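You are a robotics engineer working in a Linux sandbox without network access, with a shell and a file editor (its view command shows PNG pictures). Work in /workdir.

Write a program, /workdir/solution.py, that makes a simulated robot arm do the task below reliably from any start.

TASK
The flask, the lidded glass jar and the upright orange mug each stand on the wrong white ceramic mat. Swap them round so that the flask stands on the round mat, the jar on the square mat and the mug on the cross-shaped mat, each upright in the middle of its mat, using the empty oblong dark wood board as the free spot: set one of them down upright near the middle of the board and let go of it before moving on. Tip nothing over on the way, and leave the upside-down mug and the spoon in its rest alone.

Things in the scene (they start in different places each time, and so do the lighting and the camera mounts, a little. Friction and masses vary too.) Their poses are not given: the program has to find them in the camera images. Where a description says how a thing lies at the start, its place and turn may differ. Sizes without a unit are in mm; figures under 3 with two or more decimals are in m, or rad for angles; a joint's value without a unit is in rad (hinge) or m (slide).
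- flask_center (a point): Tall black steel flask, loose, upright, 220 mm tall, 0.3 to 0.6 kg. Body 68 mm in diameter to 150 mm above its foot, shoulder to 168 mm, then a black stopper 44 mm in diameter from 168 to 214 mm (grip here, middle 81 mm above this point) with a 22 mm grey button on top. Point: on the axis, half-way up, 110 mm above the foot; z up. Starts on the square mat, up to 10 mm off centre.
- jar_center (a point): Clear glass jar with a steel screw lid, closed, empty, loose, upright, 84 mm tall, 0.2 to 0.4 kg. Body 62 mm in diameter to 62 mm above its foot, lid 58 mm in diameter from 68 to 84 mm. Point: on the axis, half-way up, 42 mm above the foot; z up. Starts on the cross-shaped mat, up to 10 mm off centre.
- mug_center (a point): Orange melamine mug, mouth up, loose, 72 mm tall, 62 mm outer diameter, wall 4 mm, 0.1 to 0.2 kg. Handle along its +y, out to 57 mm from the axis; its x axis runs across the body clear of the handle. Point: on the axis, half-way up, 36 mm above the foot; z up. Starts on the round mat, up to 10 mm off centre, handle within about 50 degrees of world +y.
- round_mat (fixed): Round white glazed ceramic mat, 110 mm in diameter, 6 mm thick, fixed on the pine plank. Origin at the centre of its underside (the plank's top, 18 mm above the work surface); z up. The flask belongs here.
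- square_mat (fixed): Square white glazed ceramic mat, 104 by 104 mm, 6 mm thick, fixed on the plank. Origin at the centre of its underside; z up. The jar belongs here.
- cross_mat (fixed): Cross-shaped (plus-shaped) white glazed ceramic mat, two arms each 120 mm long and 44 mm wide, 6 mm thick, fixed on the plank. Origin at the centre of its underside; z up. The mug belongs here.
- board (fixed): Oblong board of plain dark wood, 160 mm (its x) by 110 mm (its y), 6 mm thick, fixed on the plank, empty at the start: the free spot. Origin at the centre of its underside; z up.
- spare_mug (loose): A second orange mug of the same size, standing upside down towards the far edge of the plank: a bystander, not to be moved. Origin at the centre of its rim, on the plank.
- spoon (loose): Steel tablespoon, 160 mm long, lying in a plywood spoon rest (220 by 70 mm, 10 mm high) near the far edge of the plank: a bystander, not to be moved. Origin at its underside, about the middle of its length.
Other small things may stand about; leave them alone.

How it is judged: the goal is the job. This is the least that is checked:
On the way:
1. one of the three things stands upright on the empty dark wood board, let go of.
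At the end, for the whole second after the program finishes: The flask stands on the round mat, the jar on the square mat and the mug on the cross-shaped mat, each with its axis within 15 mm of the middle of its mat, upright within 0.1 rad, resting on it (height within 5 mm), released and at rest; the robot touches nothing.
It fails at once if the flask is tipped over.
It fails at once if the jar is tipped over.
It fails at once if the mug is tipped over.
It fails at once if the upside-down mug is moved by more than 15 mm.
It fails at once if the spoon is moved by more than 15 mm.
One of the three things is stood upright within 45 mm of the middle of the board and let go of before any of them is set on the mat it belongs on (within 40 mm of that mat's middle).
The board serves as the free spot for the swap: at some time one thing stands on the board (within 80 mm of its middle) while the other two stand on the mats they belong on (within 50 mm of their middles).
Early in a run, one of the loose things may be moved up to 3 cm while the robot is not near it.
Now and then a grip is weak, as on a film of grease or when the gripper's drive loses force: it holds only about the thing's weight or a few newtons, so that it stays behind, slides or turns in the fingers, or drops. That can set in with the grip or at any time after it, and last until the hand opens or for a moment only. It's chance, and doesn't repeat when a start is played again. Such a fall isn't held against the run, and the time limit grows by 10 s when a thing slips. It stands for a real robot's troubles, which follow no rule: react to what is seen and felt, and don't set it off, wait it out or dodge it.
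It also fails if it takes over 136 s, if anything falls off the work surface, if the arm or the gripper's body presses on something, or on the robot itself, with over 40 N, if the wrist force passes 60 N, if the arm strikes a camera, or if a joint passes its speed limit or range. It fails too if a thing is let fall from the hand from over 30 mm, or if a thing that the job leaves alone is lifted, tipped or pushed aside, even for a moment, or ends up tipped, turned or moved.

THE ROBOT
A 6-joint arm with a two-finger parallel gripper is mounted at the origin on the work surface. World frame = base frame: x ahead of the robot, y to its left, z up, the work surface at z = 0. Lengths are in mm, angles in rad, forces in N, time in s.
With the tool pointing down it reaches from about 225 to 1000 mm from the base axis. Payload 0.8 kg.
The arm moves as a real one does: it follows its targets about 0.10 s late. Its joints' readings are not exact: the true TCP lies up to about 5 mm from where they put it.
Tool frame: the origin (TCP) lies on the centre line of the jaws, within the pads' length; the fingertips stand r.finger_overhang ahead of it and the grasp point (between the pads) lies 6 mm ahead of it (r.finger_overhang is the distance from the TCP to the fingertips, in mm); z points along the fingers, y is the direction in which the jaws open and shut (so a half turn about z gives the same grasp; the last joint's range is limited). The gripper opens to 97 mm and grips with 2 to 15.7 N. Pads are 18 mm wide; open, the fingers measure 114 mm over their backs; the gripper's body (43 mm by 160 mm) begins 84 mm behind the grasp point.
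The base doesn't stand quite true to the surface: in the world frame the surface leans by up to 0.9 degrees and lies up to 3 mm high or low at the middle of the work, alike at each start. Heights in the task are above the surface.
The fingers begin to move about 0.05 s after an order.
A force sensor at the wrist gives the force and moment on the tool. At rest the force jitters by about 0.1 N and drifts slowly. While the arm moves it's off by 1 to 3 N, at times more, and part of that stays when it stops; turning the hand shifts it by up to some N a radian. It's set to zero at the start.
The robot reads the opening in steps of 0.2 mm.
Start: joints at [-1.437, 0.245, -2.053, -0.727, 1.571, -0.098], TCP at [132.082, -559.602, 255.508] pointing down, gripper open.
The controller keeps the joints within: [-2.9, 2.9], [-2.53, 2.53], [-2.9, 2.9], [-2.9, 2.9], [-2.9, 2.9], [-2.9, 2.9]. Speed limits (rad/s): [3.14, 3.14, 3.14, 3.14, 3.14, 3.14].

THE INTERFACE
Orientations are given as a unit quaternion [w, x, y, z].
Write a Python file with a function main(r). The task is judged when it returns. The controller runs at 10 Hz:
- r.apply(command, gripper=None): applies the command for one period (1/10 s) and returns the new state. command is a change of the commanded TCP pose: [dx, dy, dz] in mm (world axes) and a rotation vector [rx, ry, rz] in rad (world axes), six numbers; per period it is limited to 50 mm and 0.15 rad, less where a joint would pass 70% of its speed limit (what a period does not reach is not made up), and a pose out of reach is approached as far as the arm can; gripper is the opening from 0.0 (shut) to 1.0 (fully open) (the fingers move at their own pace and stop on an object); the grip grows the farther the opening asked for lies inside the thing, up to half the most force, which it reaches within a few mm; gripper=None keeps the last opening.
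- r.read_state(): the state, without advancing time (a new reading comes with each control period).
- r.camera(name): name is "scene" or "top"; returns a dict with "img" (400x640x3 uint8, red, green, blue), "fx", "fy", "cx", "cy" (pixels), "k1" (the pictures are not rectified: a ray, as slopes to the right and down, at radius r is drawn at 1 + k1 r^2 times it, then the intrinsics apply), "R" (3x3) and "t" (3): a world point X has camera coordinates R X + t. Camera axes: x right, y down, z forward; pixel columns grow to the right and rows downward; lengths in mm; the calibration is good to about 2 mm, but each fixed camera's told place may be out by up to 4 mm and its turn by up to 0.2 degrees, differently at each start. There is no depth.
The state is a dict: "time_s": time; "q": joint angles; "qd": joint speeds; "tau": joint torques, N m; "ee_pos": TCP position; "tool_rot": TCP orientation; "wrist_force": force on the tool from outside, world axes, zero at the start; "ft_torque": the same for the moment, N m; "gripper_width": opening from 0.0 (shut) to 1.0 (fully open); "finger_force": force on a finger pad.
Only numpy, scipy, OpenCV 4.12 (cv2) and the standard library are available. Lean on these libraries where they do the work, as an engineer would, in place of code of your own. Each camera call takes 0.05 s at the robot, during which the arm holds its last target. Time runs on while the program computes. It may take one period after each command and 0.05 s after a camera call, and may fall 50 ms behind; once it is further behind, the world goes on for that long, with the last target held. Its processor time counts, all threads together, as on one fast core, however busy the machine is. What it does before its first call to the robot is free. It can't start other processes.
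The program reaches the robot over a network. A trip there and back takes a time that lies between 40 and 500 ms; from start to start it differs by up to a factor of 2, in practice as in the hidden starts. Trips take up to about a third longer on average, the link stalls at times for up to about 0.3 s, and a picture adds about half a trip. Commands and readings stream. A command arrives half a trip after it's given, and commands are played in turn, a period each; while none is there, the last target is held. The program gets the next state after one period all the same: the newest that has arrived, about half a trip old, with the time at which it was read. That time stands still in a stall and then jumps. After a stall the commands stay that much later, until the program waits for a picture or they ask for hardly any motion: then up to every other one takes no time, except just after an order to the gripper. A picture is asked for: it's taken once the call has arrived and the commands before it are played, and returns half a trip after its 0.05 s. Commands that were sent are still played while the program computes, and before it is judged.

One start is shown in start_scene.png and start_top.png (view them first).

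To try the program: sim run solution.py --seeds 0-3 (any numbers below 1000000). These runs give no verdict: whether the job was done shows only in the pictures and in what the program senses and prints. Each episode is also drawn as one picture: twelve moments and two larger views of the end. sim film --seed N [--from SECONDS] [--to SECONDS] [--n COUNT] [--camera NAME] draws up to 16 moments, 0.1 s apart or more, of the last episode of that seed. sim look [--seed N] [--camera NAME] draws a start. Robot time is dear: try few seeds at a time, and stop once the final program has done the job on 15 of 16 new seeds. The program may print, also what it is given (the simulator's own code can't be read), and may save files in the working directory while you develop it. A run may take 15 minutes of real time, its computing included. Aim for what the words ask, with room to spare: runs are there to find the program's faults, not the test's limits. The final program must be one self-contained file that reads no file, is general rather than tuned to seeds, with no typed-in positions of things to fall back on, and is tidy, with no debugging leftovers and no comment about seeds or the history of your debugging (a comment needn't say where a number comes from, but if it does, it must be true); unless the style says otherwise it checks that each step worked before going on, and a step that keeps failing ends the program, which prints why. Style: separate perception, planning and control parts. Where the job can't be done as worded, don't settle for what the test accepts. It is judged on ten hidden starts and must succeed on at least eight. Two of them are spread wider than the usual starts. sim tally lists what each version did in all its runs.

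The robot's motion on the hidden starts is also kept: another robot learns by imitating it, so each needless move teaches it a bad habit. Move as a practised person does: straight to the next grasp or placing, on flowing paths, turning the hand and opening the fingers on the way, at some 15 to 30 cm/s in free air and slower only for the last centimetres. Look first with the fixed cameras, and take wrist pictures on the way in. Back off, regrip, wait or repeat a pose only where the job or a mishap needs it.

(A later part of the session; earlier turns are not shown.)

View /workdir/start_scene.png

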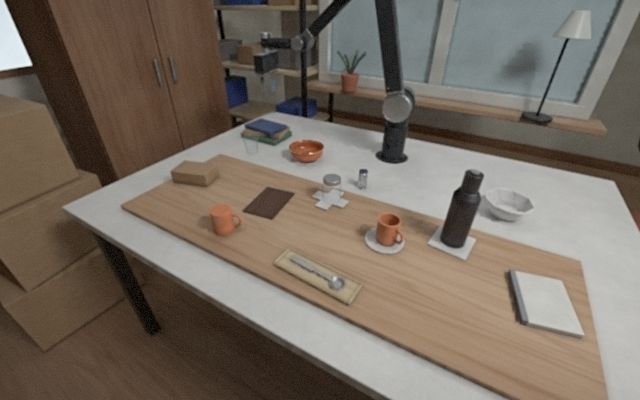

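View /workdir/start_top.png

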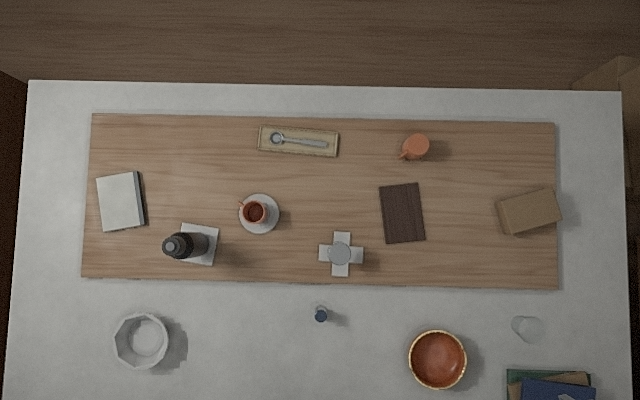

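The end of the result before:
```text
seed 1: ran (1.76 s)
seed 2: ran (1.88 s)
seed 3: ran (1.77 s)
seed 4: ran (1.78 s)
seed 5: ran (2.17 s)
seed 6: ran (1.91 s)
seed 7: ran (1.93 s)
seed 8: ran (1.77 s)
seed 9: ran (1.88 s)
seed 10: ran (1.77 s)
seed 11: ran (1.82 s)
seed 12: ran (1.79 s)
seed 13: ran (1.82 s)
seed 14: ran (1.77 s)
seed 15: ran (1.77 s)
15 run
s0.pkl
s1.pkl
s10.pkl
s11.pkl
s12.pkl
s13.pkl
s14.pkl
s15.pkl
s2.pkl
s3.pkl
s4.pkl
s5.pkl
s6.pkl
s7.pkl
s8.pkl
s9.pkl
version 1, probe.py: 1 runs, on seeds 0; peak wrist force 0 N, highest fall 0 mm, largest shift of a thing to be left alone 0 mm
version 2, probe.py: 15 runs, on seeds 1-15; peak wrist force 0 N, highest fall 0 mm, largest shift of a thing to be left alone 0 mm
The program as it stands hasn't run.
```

```bash
cd /workdir; cat > mont.py <<'E'
import pickle,cv2,numpy as np
D=[pickle.load(open(f'data/s{i}.pkl','rb')) for i in range(16)]
for n,(y0,y1) in (('top',(70,340)),('scene',(100,370))):
  for h in (0,1):
    ims=[d[n]['img'][y0:y1,:,::-1] for d in D[8*h:8*h+8]]
    cv2.imwrite(f'pics/m_{n}{h}.png',np.vstack([np.hstack(ims[i:i+2]) for i in range(0,8,2)]))
for d in D:
  print(*[(np.round(-d[n]['R'].T@d[n]['t']),round(d[n]['fx']),round(d[n]['k1'],3)) for n in ('top','scene')])
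E
python3 mont.py
```

View /workdir/pics/m_top0.png

View /workdir/pics/m_top1.png

View /workdir/pics/m_scene0.png

View /workdir/pics/m_scene1.png

```text
(array([ 522.,  -16., 1248.]), 448, 0.007) (array([1212.,  304.,  607.]), 299, -0.034)
(array([ 507.,   -6., 1271.]), 448, 0.007) (array([1213.,  282.,  571.]), 299, -0.034)
(array([ 517.,   12., 1274.]), 448, 0.007) (array([1232.,  309.,  594.]), 299, -0.034)
(array([ 530.,   -5., 1275.]), 448, 0.007) (array([1230.,  293.,  596.]), 299, -0.034)
(array([ 508.,  -18., 1275.]), 448, 0.007) (array([1228.,  319.,  594.]), 299, -0.034)
(array([ 516.,    7., 1262.]), 448, 0.007) (array([1217.,  291.,  594.]), 299, -0.034)
(array([ 544.,  -20., 1263.]), 448, 0.007) (array([1213.,  297.,  600.]), 299, -0.034)
(array([ 538.,    4., 1265.]), 448, 0.007) (array([1244.,  302.,  569.]), 299, -0.034)
(array([ 504.,  -14., 1254.]), 448, 0.007) (array([1206.,  285.,  569.]), 299, -0.034)
(array([ 515.,   -7., 1274.]), 448, 0.007) (array([1220.,  310.,  580.]), 299, -0.034)
(array([ 543.,  -14., 1280.]), 448, 0.007) (array([1215.,  307.,  592.]), 299, -0.034)
(array([ 514.,  -13., 1280.]), 448, 0.007) (array([1207.,  320.,  594.]), 299, -0.034)
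(array([5.270e+02, 1.000e+00, 1.264e+03]), 448, 0.007) (array([1219.,  309.,  604.]), 299, -0.034)
(array([ 540.,   -9., 1275.]), 448, 0.007) (array([1237.,  304.,  597.]), 299, -0.034)
(array([ 537.,   -7., 1267.]), 448, 0.007) (array([1231.,  292.,  587.]), 299, -0.034)
(array([ 5.120e+02, -1.000e+00,  1.274e+03]), 448, 0.007) (array([1214.,  279.,  581.]), 299, -0.034)
```

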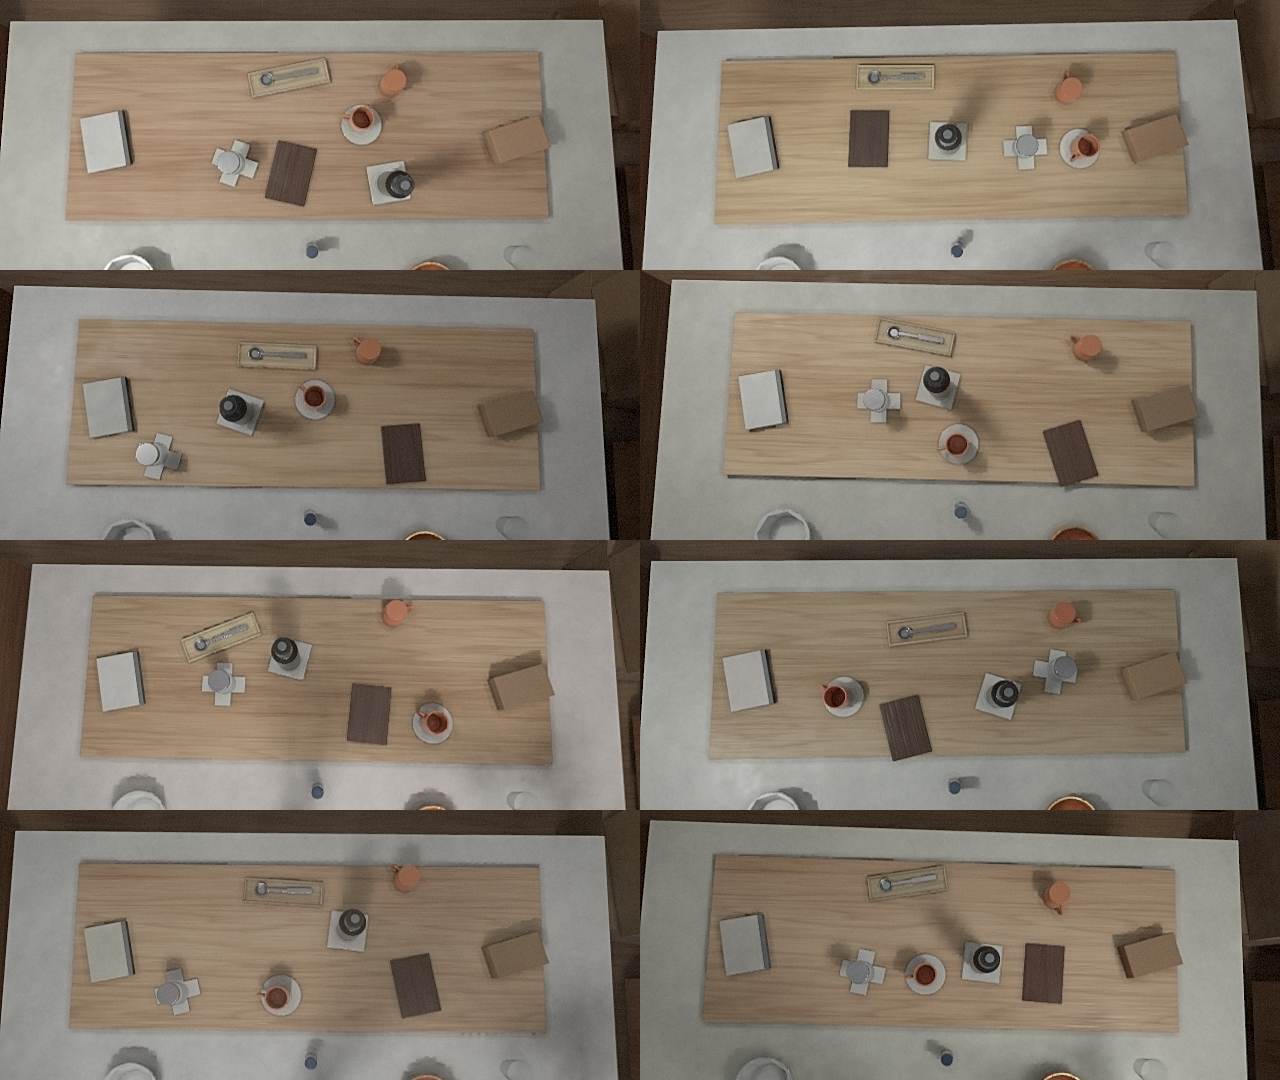

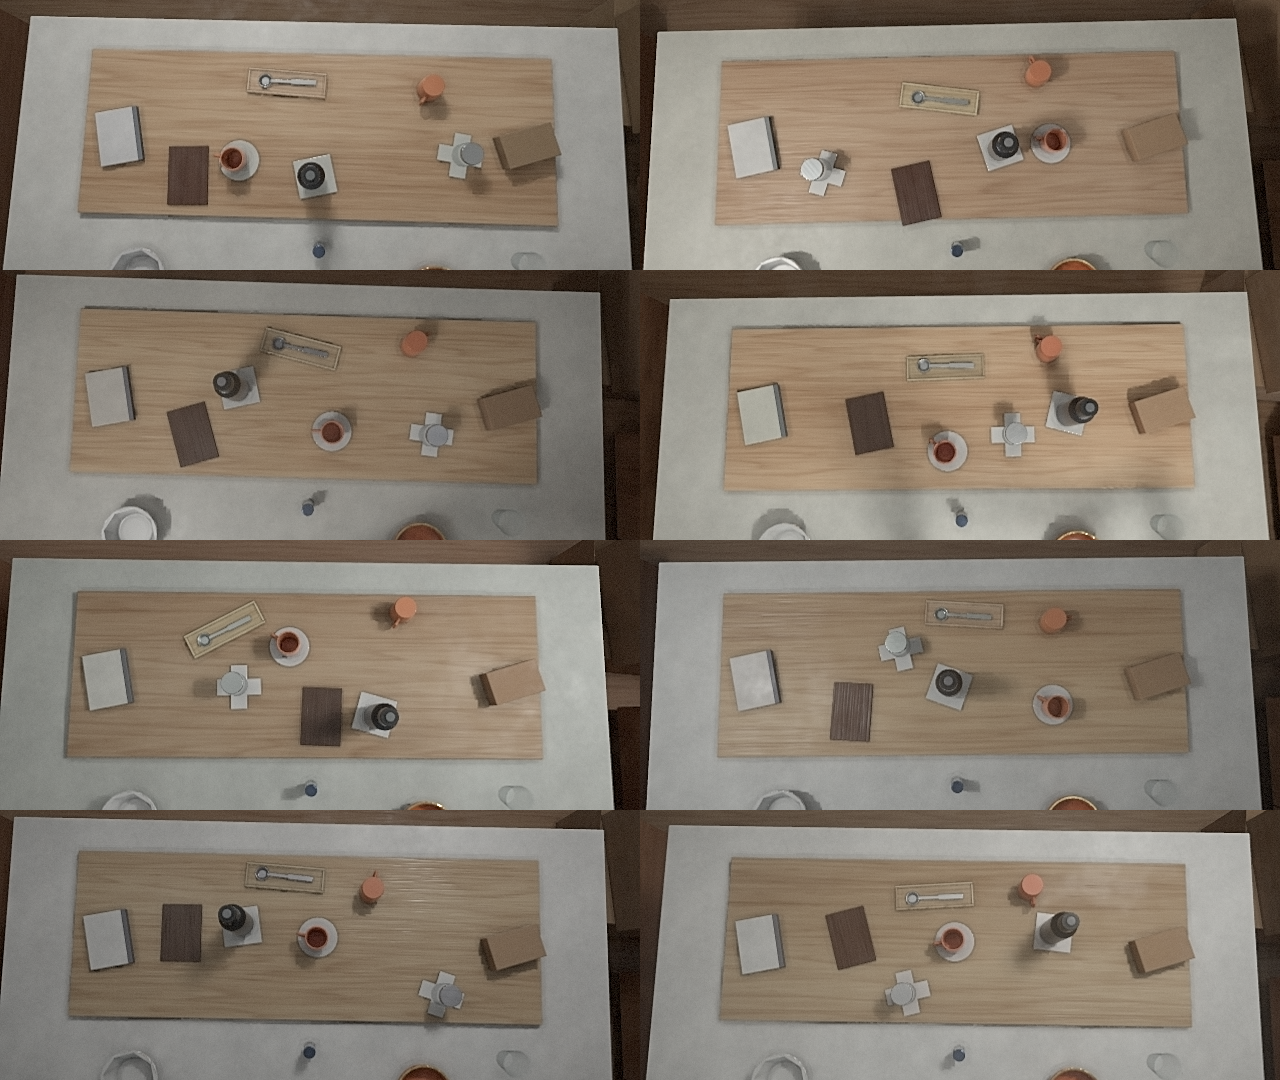

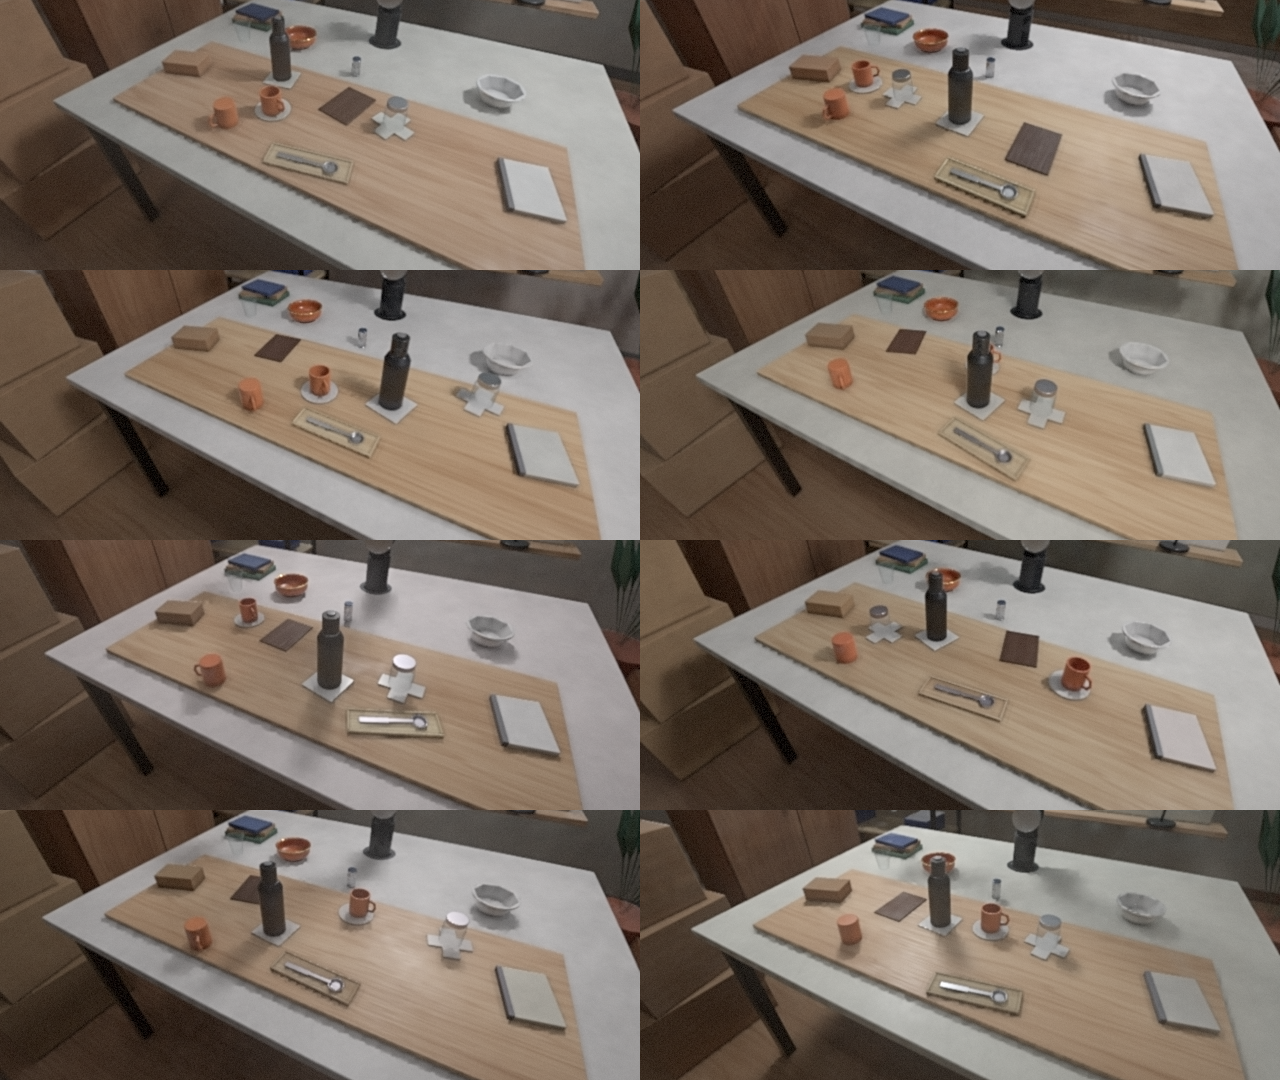

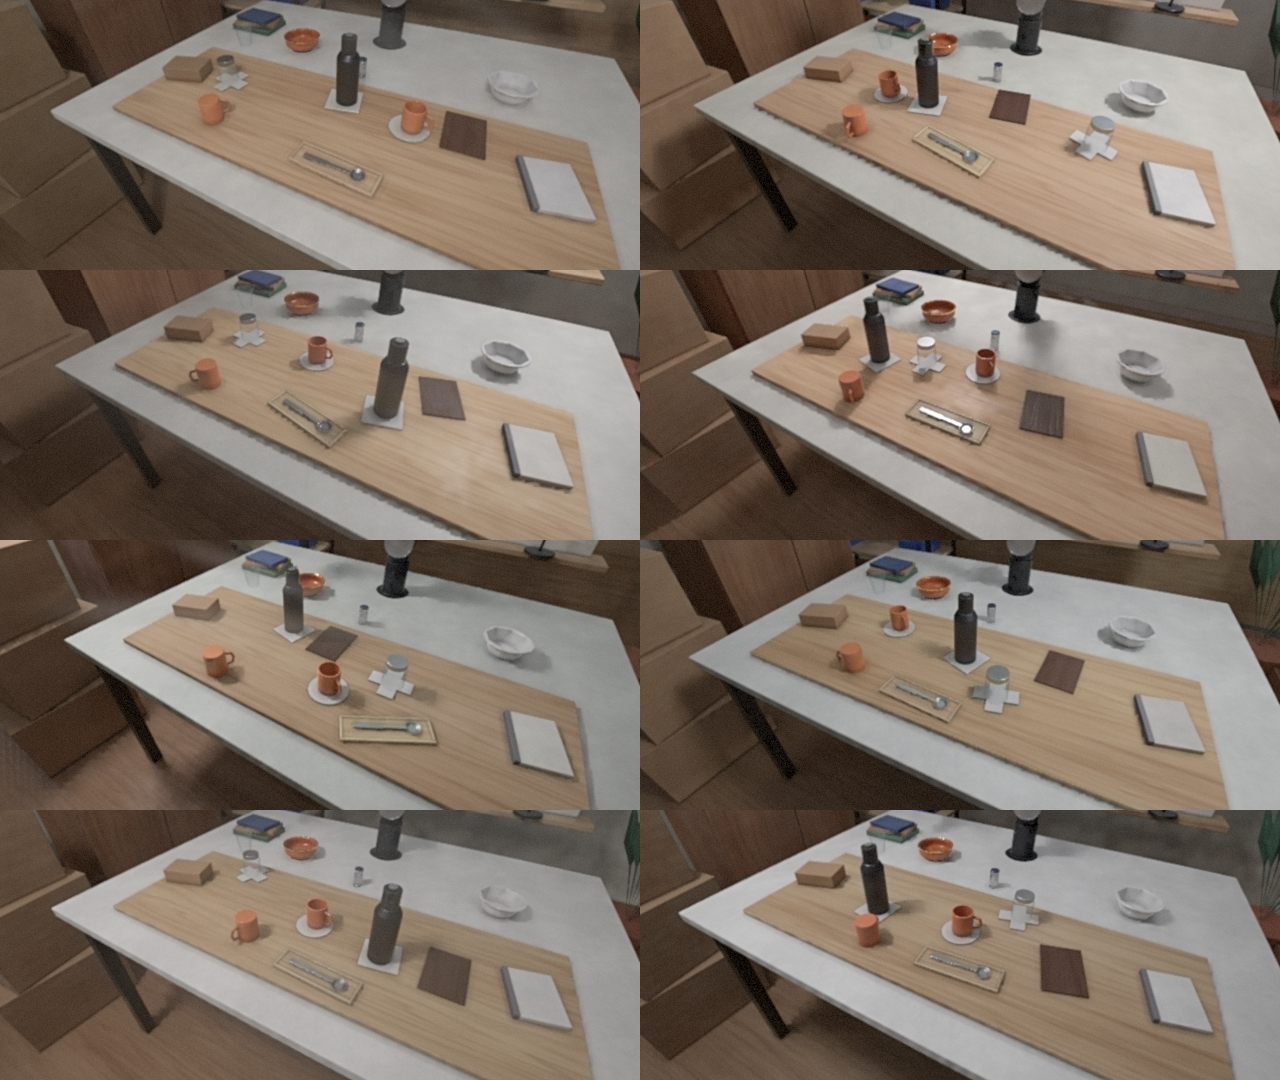

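```bash
cd /workdir; cat > z.py <<'E'
import pickle,cv2,numpy as np
D=[pickle.load(open(f'data/s{i}.pkl','rb')) for i in range(16)]
a=cv2.resize(D[0]['scene']['img'][0:170,200:440,::-1],None,fx=5,fy=5,interpolation=cv2.INTER_CUBIC)
cv2.imwrite('pics/a.png',a)
a=np.vstack([cv2.resize(D[i]['top']['img'][130:300,120:460,::-1],None,fx=4,fy=4,interpolation=cv2.INTER_CUBIC) for i in (2,13)])
cv2.imwrite('pics/b.png',a)
for d in D[:4]:
  print(np.std(d['top']['img'].astype(float)-d['top2']['img'])/1.414,np.std(d['scene']['img'].astype(float)-d['scene2']['img'])/1.414)
E
python3 z.py
```

View /workdir/pics/a.png

View /workdir/pics/b.png

```text
2.3617797759774626 2.3760808987782083
2.4414347376030747 2.566441109329772
2.7750073684300833 2.4004047324939695
2.5158949803276034 2.223695273205495
```

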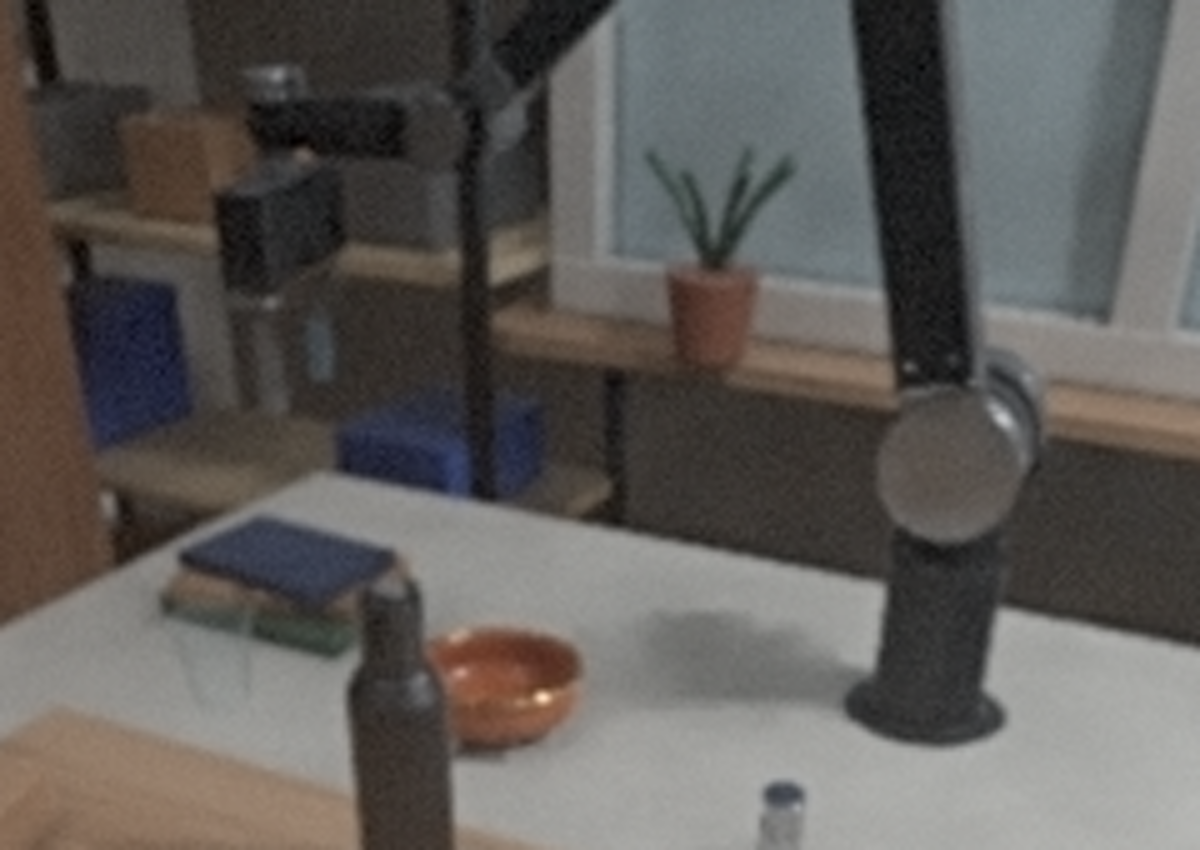

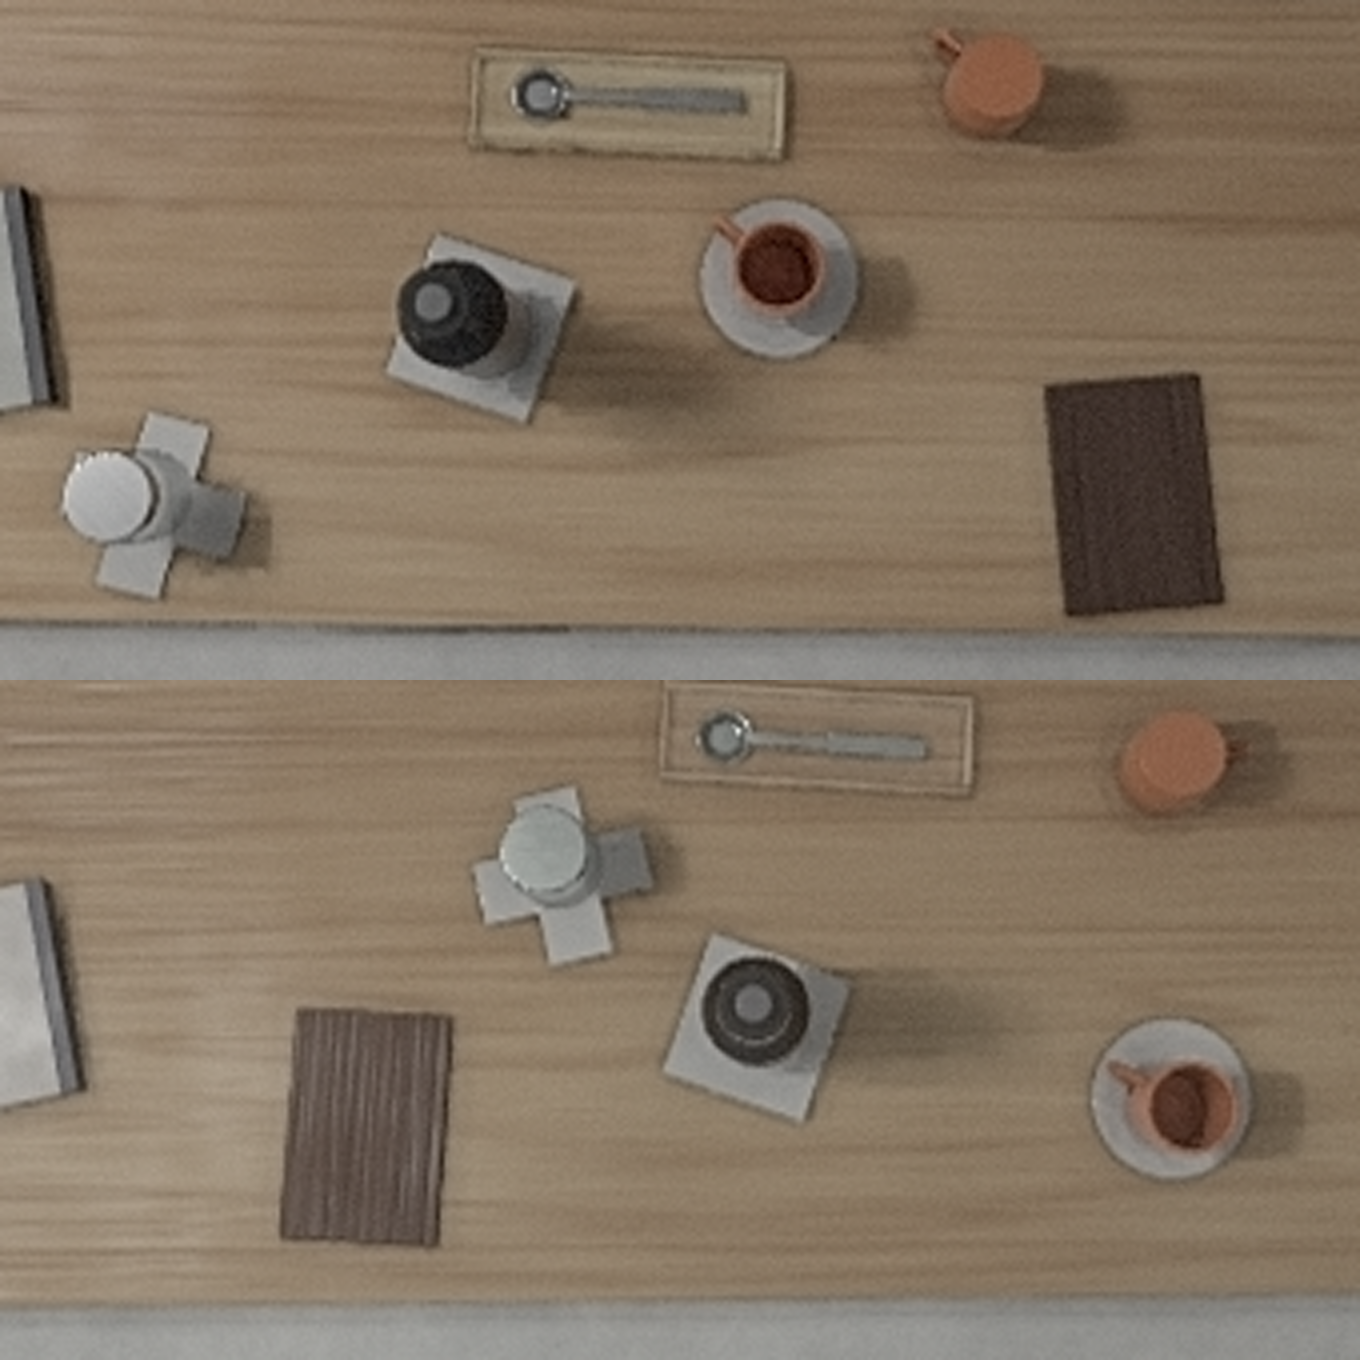

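```bash
cd /workdir; cat > probe2.py <<'E'
import numpy as np, pickle
from scipy.spatial.transform import Rotation as Ro
def main(r):
    s=r.read_state(); p=s['ee_pos'].copy(); log=[]; pics=[]
    yaw=-1.339
    def shot():
        for _ in range(6): log.append((p.copy(),r.apply(np.zeros(6))))
        pics.append((r.camera('top'),r.camera('scene'),r.read_state()))
    shot()
    for tgt,y,g in (([450,-300,320],0,1),([600,100,320],0,0),([450,300,400],1.57,1),([800,300,300],-0.5,1),([800,300,300],1.2,0.5)):
        d=np.array(tgt)-p; n=max(int(np.linalg.norm(d)/18)+4,int(abs(y-yaw)/0.07)); u=np.linspace(0,1,n+1); u=u*u*(3-2*u)
        for k in np.diff(u):
            p=p+d*k; log.append((p.copy(),r.apply(np.r_[d*k,0,0,(y-yaw)*k],g)))
        yaw=y; shot()
    pickle.dump((log,pics),open('data/arm.pkl','wb'))
E
sim run probe2.py --seeds 2; python3 - <<'E'
import pickle,numpy as np,cv2
np.set_printoptions(precision=2,suppress=True,linewidth=200)
log,pics=pickle.load(open('/workdir/data/arm.pkl','rb'))
for p,s in log[:100]: print(round(s['time_s'],2),p,s['ee_pos'],s['wrist_force'],s['ft_torque']*1000,round(s['gripper_width'],3),round(s['finger_force'],2))
for a,b,s in pics: print(s['time_s'],s['q'],s['ee_pos'],s['tool_rot'])
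cv2.imwrite('/workdir/pics/a.png',np.vstack([np.hstack([a['img'],b['img']])[:,:,::-1] for a,b,s in pics[1:5]]))
E
```

View /workdir/pics/a.png

```text
seed 2: ran (19.47 s)
  peaks (forces smoothed over 0.04 s; joint_speed as a share of its limit): {'wrist_N': 0.82, 'joint_speed': 0.34}
seed 2 drawn, picture: /workdir/pics/film_17_2.png
1 run
0.03 [ 132.03 -559.15  254.74] [ 132.02 -559.14  254.73] [-0.24 -0.14  0.03] [-0.82 -1.09 -2.13] 1.0 0.0
0.03 [ 132.03 -559.15  254.74] [ 132.02 -559.14  254.73] [-0.24 -0.14  0.03] [-0.82 -1.09 -2.13] 1.0 0.0
0.28 [ 132.03 -559.15  254.74] [ 132.02 -559.16  254.76] [-0.17 -0.02 -0.19] [ 0.17 -1.66 -0.39] 1.0 0.0
0.38 [ 132.03 -559.15  254.74] [ 132.01 -559.15  254.75] [ 0.21  0.05 -0.12] [-0.83 -7.7   3.74] 1.0 0.0
0.48 [ 132.03 -559.15  254.74] [ 132.02 -559.16  254.75] [ 0.07 -0.1  -0.14] [ 3.71  2.55 -5.33] 1.0 0.0
0.58 [ 132.03 -559.15  254.74] [ 132.01 -559.17  254.78] [0.09 0.02 0.04] [-3.18 -4.41  2.37] 1.0 0.0
1.02 [ 133.31 -558.11  255.01] [ 132.03 -559.14  254.73] [ 0.27 -0.07  0.13] [ 1.7   1.5  -0.14] 1.0 0.0
1.12 [ 137.01 -555.09  255.76] [ 132.02 -559.11  254.77] [-0.34 -0.28 -0.27] [-7.17 14.86  3.96] 1.0 0.0
1.22 [ 142.93 -550.26  256.98] [ 134.09 -558.59  256.59] [-0.59 -0.3   0.  ] [-10.79  17.27  -6.44] 1.0 0.0
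1.32 [ 150.9  -543.77  258.62] [ 139.63 -556.29  259.81] [-0.56 -0.96  0.11] [-3.17 -6.89  2.01] 1.0 0.0
1.42 [ 160.7  -535.78  260.63] [ 146.72 -549.97  260.79] [ 0.44 -0.95 -1.52] [-3.81 -0.66  2.76] 1.0 0.0
1.52 [ 172.16 -526.44  262.98] [ 155.95 -541.41  261.63] [ 0.57  0.08 -0.39] [ 5.41 15.98  4.26] 1.0 0.0
1.62 [ 185.07 -515.92  265.63] [ 167.9  -531.14  263.5 ] [-0.3  -0.67 -0.89] [-0.73 -0.05  5.88] 1.0 0.0
1.72 [ 199.23 -504.38  268.54] [ 179.32 -521.61  265.62] [ 0.05 -0.45 -0.9 ] [-7.14  1.7  -0.38] 1.0 0.0
1.82 [ 214.47 -491.96  271.66] [ 194.17 -509.33  268.52] [ 0.45 -0.1  -0.55] [-7.36  6.34  4.13] 1.0 0.0
1.92 [ 230.57 -478.84  274.97] [ 207.75 -498.23  271.29] [-0.65 -0.33  0.8 ] [ 0.11  3.39 -3.48] 1.0 0.0
2.02 [ 247.36 -465.16  278.41] [ 224.77 -484.33  274.85] [-0.41  0.34 -0.22] [0.31 0.24 5.41] 1.0 0.0
2.11 [ 264.63 -451.08  281.96] [ 238.46 -473.13  277.66] [ 0.24 -0.62 -0.98] [-0.65 -3.89 -2.58] 1.0 0.0
2.22 [ 282.19 -436.77  285.56] [ 256.86 -458.09  281.48] [-0.1   0.51 -0.46] [-2.73  2.15 -0.2 ] 1.0 0.0
2.32 [ 299.84 -422.38  289.18] [ 274.25 -443.86  285.08] [ 0.2  -0.02 -0.16] [0.4  1.22 4.88] 1.0 0.0
2.42 [ 317.4  -408.07  292.79] [ 293.3  -428.21  288.98] [-0.6   0.93  0.22] [ -0.87 -12.8   -6.29] 1.0 0.0
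2.52 [ 334.67 -393.99  296.33] [ 310.43 -413.09  291.71] [-0.21 -0.11  0.37] [-4.61 -0.2  -6.92] 1.0 0.0
2.62 [ 351.46 -380.31  299.78] [ 326.76 -397.39  293.33] [ 0.14 -0.37  0.16] [2.57 0.92 7.43] 1.0 0.0
2.73 [ 367.56 -367.19  303.08] [ 342.63 -382.2   294.94] [ 0.82  1.03 -1.06] [ 7.23 -2.71  9.79] 1.0 0.0
2.82 [ 382.8  -354.77  306.21] [ 357.52 -370.04  298.01] [-1.08 -0.38 -0.88] [-3.03 -7.75 -6.35] 1.0 0.0
2.92 [ 396.96 -343.22  309.12] [ 374.35 -356.35  301.57] [-0.46  1.09 -0.47] [ 1.26 -6.59 -4.52] 1.0 0.0
3.02 [ 409.87 -332.7   311.76] [ 387.63 -345.4   304.79] [ 0.14 -0.08 -0.1 ] [-6.9  -7.12 -1.86] 1.0 0.0
3.12 [ 421.33 -323.37  314.12] [ 401.99 -333.47  309.  ] [-0.11  0.2  -0.37] [  8.67 -12.34  -3.09] 1.0 0.0
3.21 [ 431.13 -315.38  316.13] [ 412.06 -325.29  312.56] [-0.33 -0.23 -0.37] [ 6.02 -3.66 -6.05] 1.0 0.0
3.32 [ 439.1  -308.89  317.76] [ 424.65 -317.02  317.37] [ 0.27 -0.12  0.36] [ 1.1  -2.53  1.85] 1.0 0.0
3.42 [ 445.02 -304.06  318.98] [ 435.05 -310.38  319.16] [-0.15 -0.01  0.12] [11.98 -9.45  0.89] 1.0 0.0
3.52 [ 448.72 -301.04  319.74] [ 442.23 -305.48  319.82] [0.4  0.33 0.15] [  5.57 -13.2    4.84] 1.0 0.0
3.62 [ 450. -300.  320.] [ 447.08 -302.14  320.36] [ 0.03 -0.15 -0.02] [  8.64 -15.54   1.09] 1.0 0.0
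3.72 [ 450. -300.  320.] [ 449.34 -300.61  320.62] [-0.38  0.02 -0.03] [  8.   -14.48   0.32] 1.0 0.0
3.82 [ 450. -300.  320.] [ 449.95 -300.29  320.69] [-0.48  0.34  0.29] [-4.13 -8.26  2.33] 1.0 0.0
3.92 [ 450. -300.  320.] [ 449.97 -300.29  320.67] [-0.65  0.35  0.16] [-11.45   2.47  -8.15] 1.0 0.0
4.02 [ 450. -300.  320.] [ 450.   -300.32  320.71] [-0.66  0.34 -0.04] [-9.35 -2.12 -7.41] 1.0 0.0
4.11 [ 450. -300.  320.] [ 450.05 -300.34  320.72] [-0.27  0.57  0.36] [-15.59   1.66  -6.18] 1.0 0.0
4.22 [ 450. -300.  320.] [ 450.05 -300.36  320.75] [-0.11  0.39  0.29] [-7.53 -2.23 -6.43] 1.0 0.0
4.56 [ 450.6  -298.39  320.  ] [ 450.07 -300.39  320.75] [-0.27  0.3   0.47] [-12.52   2.41  -4.92] 1.0 0.0
4.66 [ 452.35 -293.74  320.  ] [ 450.41 -299.89  320.76] [-0.27  0.11  0.48] [-22.38   5.84  -6.47] 0.906 0.0
4.73 [ 455.14 -286.28  320.  ] [ 451.64 -297.99  320.74] [0.37 0.22 0.54] [-19.52   6.49  -0.28] 0.798 0.0
4.73 [ 458.9  -276.26  320.  ] [ 451.64 -297.99  320.74] [0.37 0.22 0.54] [-19.52   6.49  -0.28] 0.798 0.0
4.96 [ 463.53 -263.93  320.  ] [ 457.71 -288.49  320.68] [-0.27  0.18 -0.1 ] [ -4.24 -15.45  -1.64] 0.454 0.0
5.06 [ 468.93 -249.52  320.  ] [ 458.56 -283.42  319.96] [-0.49 -0.28 -0.4 ] [-25.66   4.17  -0.69] 0.3 0.0
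5.17 [ 475.02 -233.28  320.  ] [ 461.99 -270.94  320.03] [-0.42 -0.15 -0.5 ] [-19.9    4.54  -4.64] 0.135 0.0
5.27 [ 481.7  -215.46  320.  ] [ 466.66 -256.86  320.36] [ 0.17  0.13 -0.  ] [-9.39  1.35 -3.26] 0.022 0.0
5.37 [ 488.89 -196.3   320.  ] [ 472.4  -241.18  320.64] [-0.43  0.9  -0.5 ] [-16.33   2.59  -3.83] 0.005 0.0
5.47 [ 496.49 -176.04  320.  ] [ 478.74 -224.04  320.72] [-0.3  -0.22 -0.05] [-9.32  2.36 -4.35] 0.005 0.0
5.56 [ 504.4  -154.92  320.  ] [ 485.09 -207.09  320.75] [-1.02  0.95  0.46] [-13.4   -3.05  -6.09] 0.005 0.0
5.67 [ 512.55 -133.2   320.  ] [ 493.04 -185.78  320.77] [ 0.11 -0.15 -0.62] [-14.51   0.5   -9.33] 0.005 0.0
5.76 [ 520.84 -111.11  320.  ] [ 499.81 -166.72  320.78] [ 0.42 -0.27  0.53] [-14.11  -5.65  -5.13] 0.005 0.0
5.87 [529.16 -88.89 320.  ] [ 507.11 -143.    320.78] [-0.45 -1.17  0.02] [ -5.39  -9.93 -10.96] 0.005 0.0
5.96 [537.45 -66.8  320.  ] [ 512.58 -122.26  320.79] [-1.14  0.76 -0.39] [ 3.1  17.08 -8.31] 0.005 0.0
6.07 [545.6  -45.08 320.  ] [520.81 -98.23 321.23] [-0.99  0.27  0.64] [ 3.69  4.19 -7.58] 0.005 0.0
6.16 [553.51 -23.96 320.  ] [528.54 -78.12 321.52] [-0.05  0.61  0.08] [ 1.3   0.57 -6.72] 0.005 0.0
6.27 [561.11  -3.7  320.  ] [537.66 -54.65 321.82] [-0.1  -1.05 -0.14] [ 5.58 -6.69 -1.98] 0.005 0.0
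6.36 [568.3   15.46 320.  ] [544.99 -35.12 321.88] [-0.75  0.89 -0.44] [ 3.96  1.98 -5.47] 0.005 0.0
6.47 [574.98  33.28 320.  ] [553.35 -12.8  321.92] [0.13 0.92 0.2 ] [ 4.95 -3.12 -6.73] 0.005 0.0
6.57 [581.07  49.52 320.  ] [560.68   6.8  321.96] [ 0.54  0.55 -0.52] [ 3.54  0.81 -1.96] 0.005 0.0
6.66 [586.47  63.93 320.  ] [567.02  23.71 322.  ] [-0.56 -0.56 -0.67] [10.36  0.96 -3.59] 0.005 0.0
6.76 [591.1   76.26 320.  ] [573.47  40.76 322.01] [ 0.67  0.27 -0.22] [5.97 7.46 1.09] 0.005 0.0
6.86 [594.86  86.28 320.  ] [580.51  56.06 322.02] [0.23 0.64 0.4 ] [ -1.06  -1.04 -11.34] 0.005 0.0
6.96 [597.65  93.74 320.  ] [586.92  69.4  321.53] [0.09 0.58 0.22] [ 1.24 -9.37 -5.52] 0.005 0.0
7.06 [599.4   98.39 320.  ] [591.96  80.6  320.98] [ 0.11  0.38 -0.18] [ 7.37 -8.74  1.34] 0.005 0.0
7.17 [600. 100. 320.] [595.99  90.03 320.71] [0.14 0.42 0.13] [  3.21 -11.52  -6.03] 0.005 0.0
7.26 [600. 100. 320.] [598.29  95.59 320.63] [-0.35  0.21  0.06] [ 5.39 -7.45 -6.77] 0.005 0.0
7.37 [600. 100. 320.] [599.68  98.96 320.6 ] [-0.28  0.89 -0.06] [ 2.67 -4.31 -0.49] 0.005 0.0
7.46 [600. 100. 320.] [600.    99.59 320.7 ] [-0.04  0.83 -0.04] [ -2.03 -12.43  -2.83] 0.005 0.0
7.56 [600. 100. 320.] [599.95  99.61 320.65] [-0.22  0.47 -0.06] [-1.63 -3.68 -8.82] 0.005 0.0
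7.66 [600. 100. 320.] [599.97  99.63 320.7 ] [-0.03  0.65 -0.03] [-6.38 -1.66 -4.83] 0.005 0.0
7.76 [600. 100. 320.] [599.99  99.59 320.67] [-0.23  0.34 -0.17] [-4.43  1.25 -4.02] 0.005 0.0
8.12 [599.1  101.2  320.48] [599.97  99.6  320.68] [0.02 0.64 0.03] [-1.09 -3.16 -2.33] 0.007 0.0
8.22 [596.51 104.66 321.86] [599.76 100.06 320.58] [-0.33 -0.12 -0.16] [-18.23  -8.56  -0.19] 0.111 0.0
8.32 [592.39 110.14 324.06] [599.02 102.52 320.31] [ 0.11  0.22 -0.23] [-0.   -1.98  0.94] 0.245 0.0
8.43 [586.93 117.43 326.97] [597.09 107.49 322.46] [ 0.79 -0.4  -0.19] [-14.95  -5.22   4.45] 0.411 0.0
8.53 [580.28 126.3  330.52] [593.13 114.24 326.81] [ 0.4  -0.16 -0.17] [-12.27 -13.04  -9.76] 0.565 0.0
8.62 [572.61 136.51 334.61] [586.91 122.57 330.3 ] [-0.03 -0.07 -0.46] [-10.26  -3.14  -7.1 ] 0.718 0.0
8.72 [564.11 147.86 339.14] [580.25 131.48 333.81] [ 0.35  0.05 -0.89] [-2.29 -6.4  -1.71] 0.858 0.0
8.82 [554.92 160.11 344.04] [571.43 143.28 338.59] [-0.23 -0.02 -0.07] [-14.6   -5.64  -2.82] 0.98 0.0
8.93 [545.23 173.03 349.21] [562.5  155.27 343.44] [-0.37  0.55 -0.47] [-2.72 -5.12 -2.7 ] 0.997 0.0
9.03 [535.2  186.4  354.56] [553.02 168.   348.6 ] [-0.8  -0.41 -0.53] [ 4.59 -3.68  2.47] 1.0 0.0
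9.11 [525. 200. 360.] [544.75 179.08 353.07] [-0.65 -0.   -0.3 ] [-0.21 -4.35  2.16] 1.0 0.0
9.22 [514.8  213.6  365.44] [533.75 193.78 358.99] [ 0.35  0.37 -1.17] [-6.73 -2.15  1.15] 1.0 0.0
9.32 [504.77 226.97 370.79] [523.51 207.5  364.5 ] [-0.57  0.1   0.01] [ 1.95 -8.89 -4.51] 1.0 0.0
9.42 [495.08 239.89 375.96] [513.31 221.07 369.98] [-0.82  0.55  0.15] [ 0.35 -5.81  4.46] 1.0 0.0
9.51 [485.89 252.14 380.86] [503.88 233.09 374.34] [-0.87 -0.67 -0.56] [-0.   -6.4  -5.67] 1.0 0.0
9.62 [477.39 263.49 385.39] [492.78 246.55 378.63] [-0.89  0.07 -0.36] [-2.34 -6.81  6.05] 1.0 0.0
9.62 [469.72 273.7  389.48] [492.78 246.55 378.63] [-0.89  0.07 -0.36] [-2.34 -6.81  6.05] 1.0 0.0
9.82 [463.07 282.57 393.03] [477.89 263.69 383.66] [-0.52 -0.3  -0.68] [-30.43 -33.88  -4.64] 1.0 0.0
9.93 [457.61 289.86 395.94] [471.57 270.59 385.37] [-1.28 -0.47 -0.2 ] [ -8.45 -13.45  -2.27] 1.0 0.0
10.03 [453.49 295.34 398.14] [464.89 279.66 389.34] [-0.94  1.39  0.71] [ 4.66 -7.24  6.99] 1.0 0.0
10.11 [450.9  298.8  399.52] [460.02 286.3  392.23] [-0.68 -0.11 -0.18] [ 6.12 -1.76 -1.74] 1.0 0.0
10.22 [450. 300. 400.] [454.64 293.47 395.12] [-0.73  0.01  0.01] [ 9.64 -5.74  4.9 ] 1.0 0.0
10.32 [450. 300. 400.] [451.84 297.24 397.15] [-0.47  0.3  -0.63] [13.33  7.34  6.67] 1.0 0.0
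10.43 [450. 300. 400.] [450.33 299.31 399.11] [-0.86  0.19 -0.07] [ 6.31 -7.76  5.79] 1.0 0.0
10.52 [450. 300. 400.] [450.1  299.58 399.9 ] [-0.75  0.19 -0.39] [ 1.97 -0.31  3.9 ] 1.0 0.0
10.62 [450. 300. 400.] [450.04 299.54 400.23] [-0.83  0.02 -0.23] [-0.27 -8.77 -3.49] 1.0 0.0
10.72 [450. 300. 400.] [450.02 299.56 400.42] [-0.46  0.46 -0.3 ] [-3.88 -2.37  3.97] 1.0 0.0
10.82 [450. 300. 400.] [450.03 299.56 400.61] [-0.58  0.17 -0.3 ] [-1.27 -6.35 -1.56] 1.0 0.0
0.9167 [-1.44  0.25 -2.05 -0.73  1.57 -0.1 ] [ 132.   -559.15  254.76] [-0.    0.78 -0.62 -0.  ]
4.4583 [-0.69  0.09 -2.04 -0.57  1.57 -0.69] [ 450.08 -300.38  320.76] [-0.  1.  0. -0.]
8.025 [ 0.07  0.22 -1.89 -0.54  1.57  0.07] [599.97  99.61 320.67] [ 0.  1.  0. -0.]
11.1417 [ 0.48  0.01 -1.91 -0.35  1.57 -1.09] [450.03 299.55 400.72] [-0.    0.71  0.71 -0.  ]
14.8917 [ 0.29  0.7  -1.18 -0.31  1.57  0.79] [800.03 299.49 300.73] [ 0.    0.97 -0.25 -0.  ]
18.1583 [ 0.29  0.7  -1.18 -0.31  1.57 -0.91] [800.01 299.54 300.73] [-0.    0.83  0.56 -0.  ]
```

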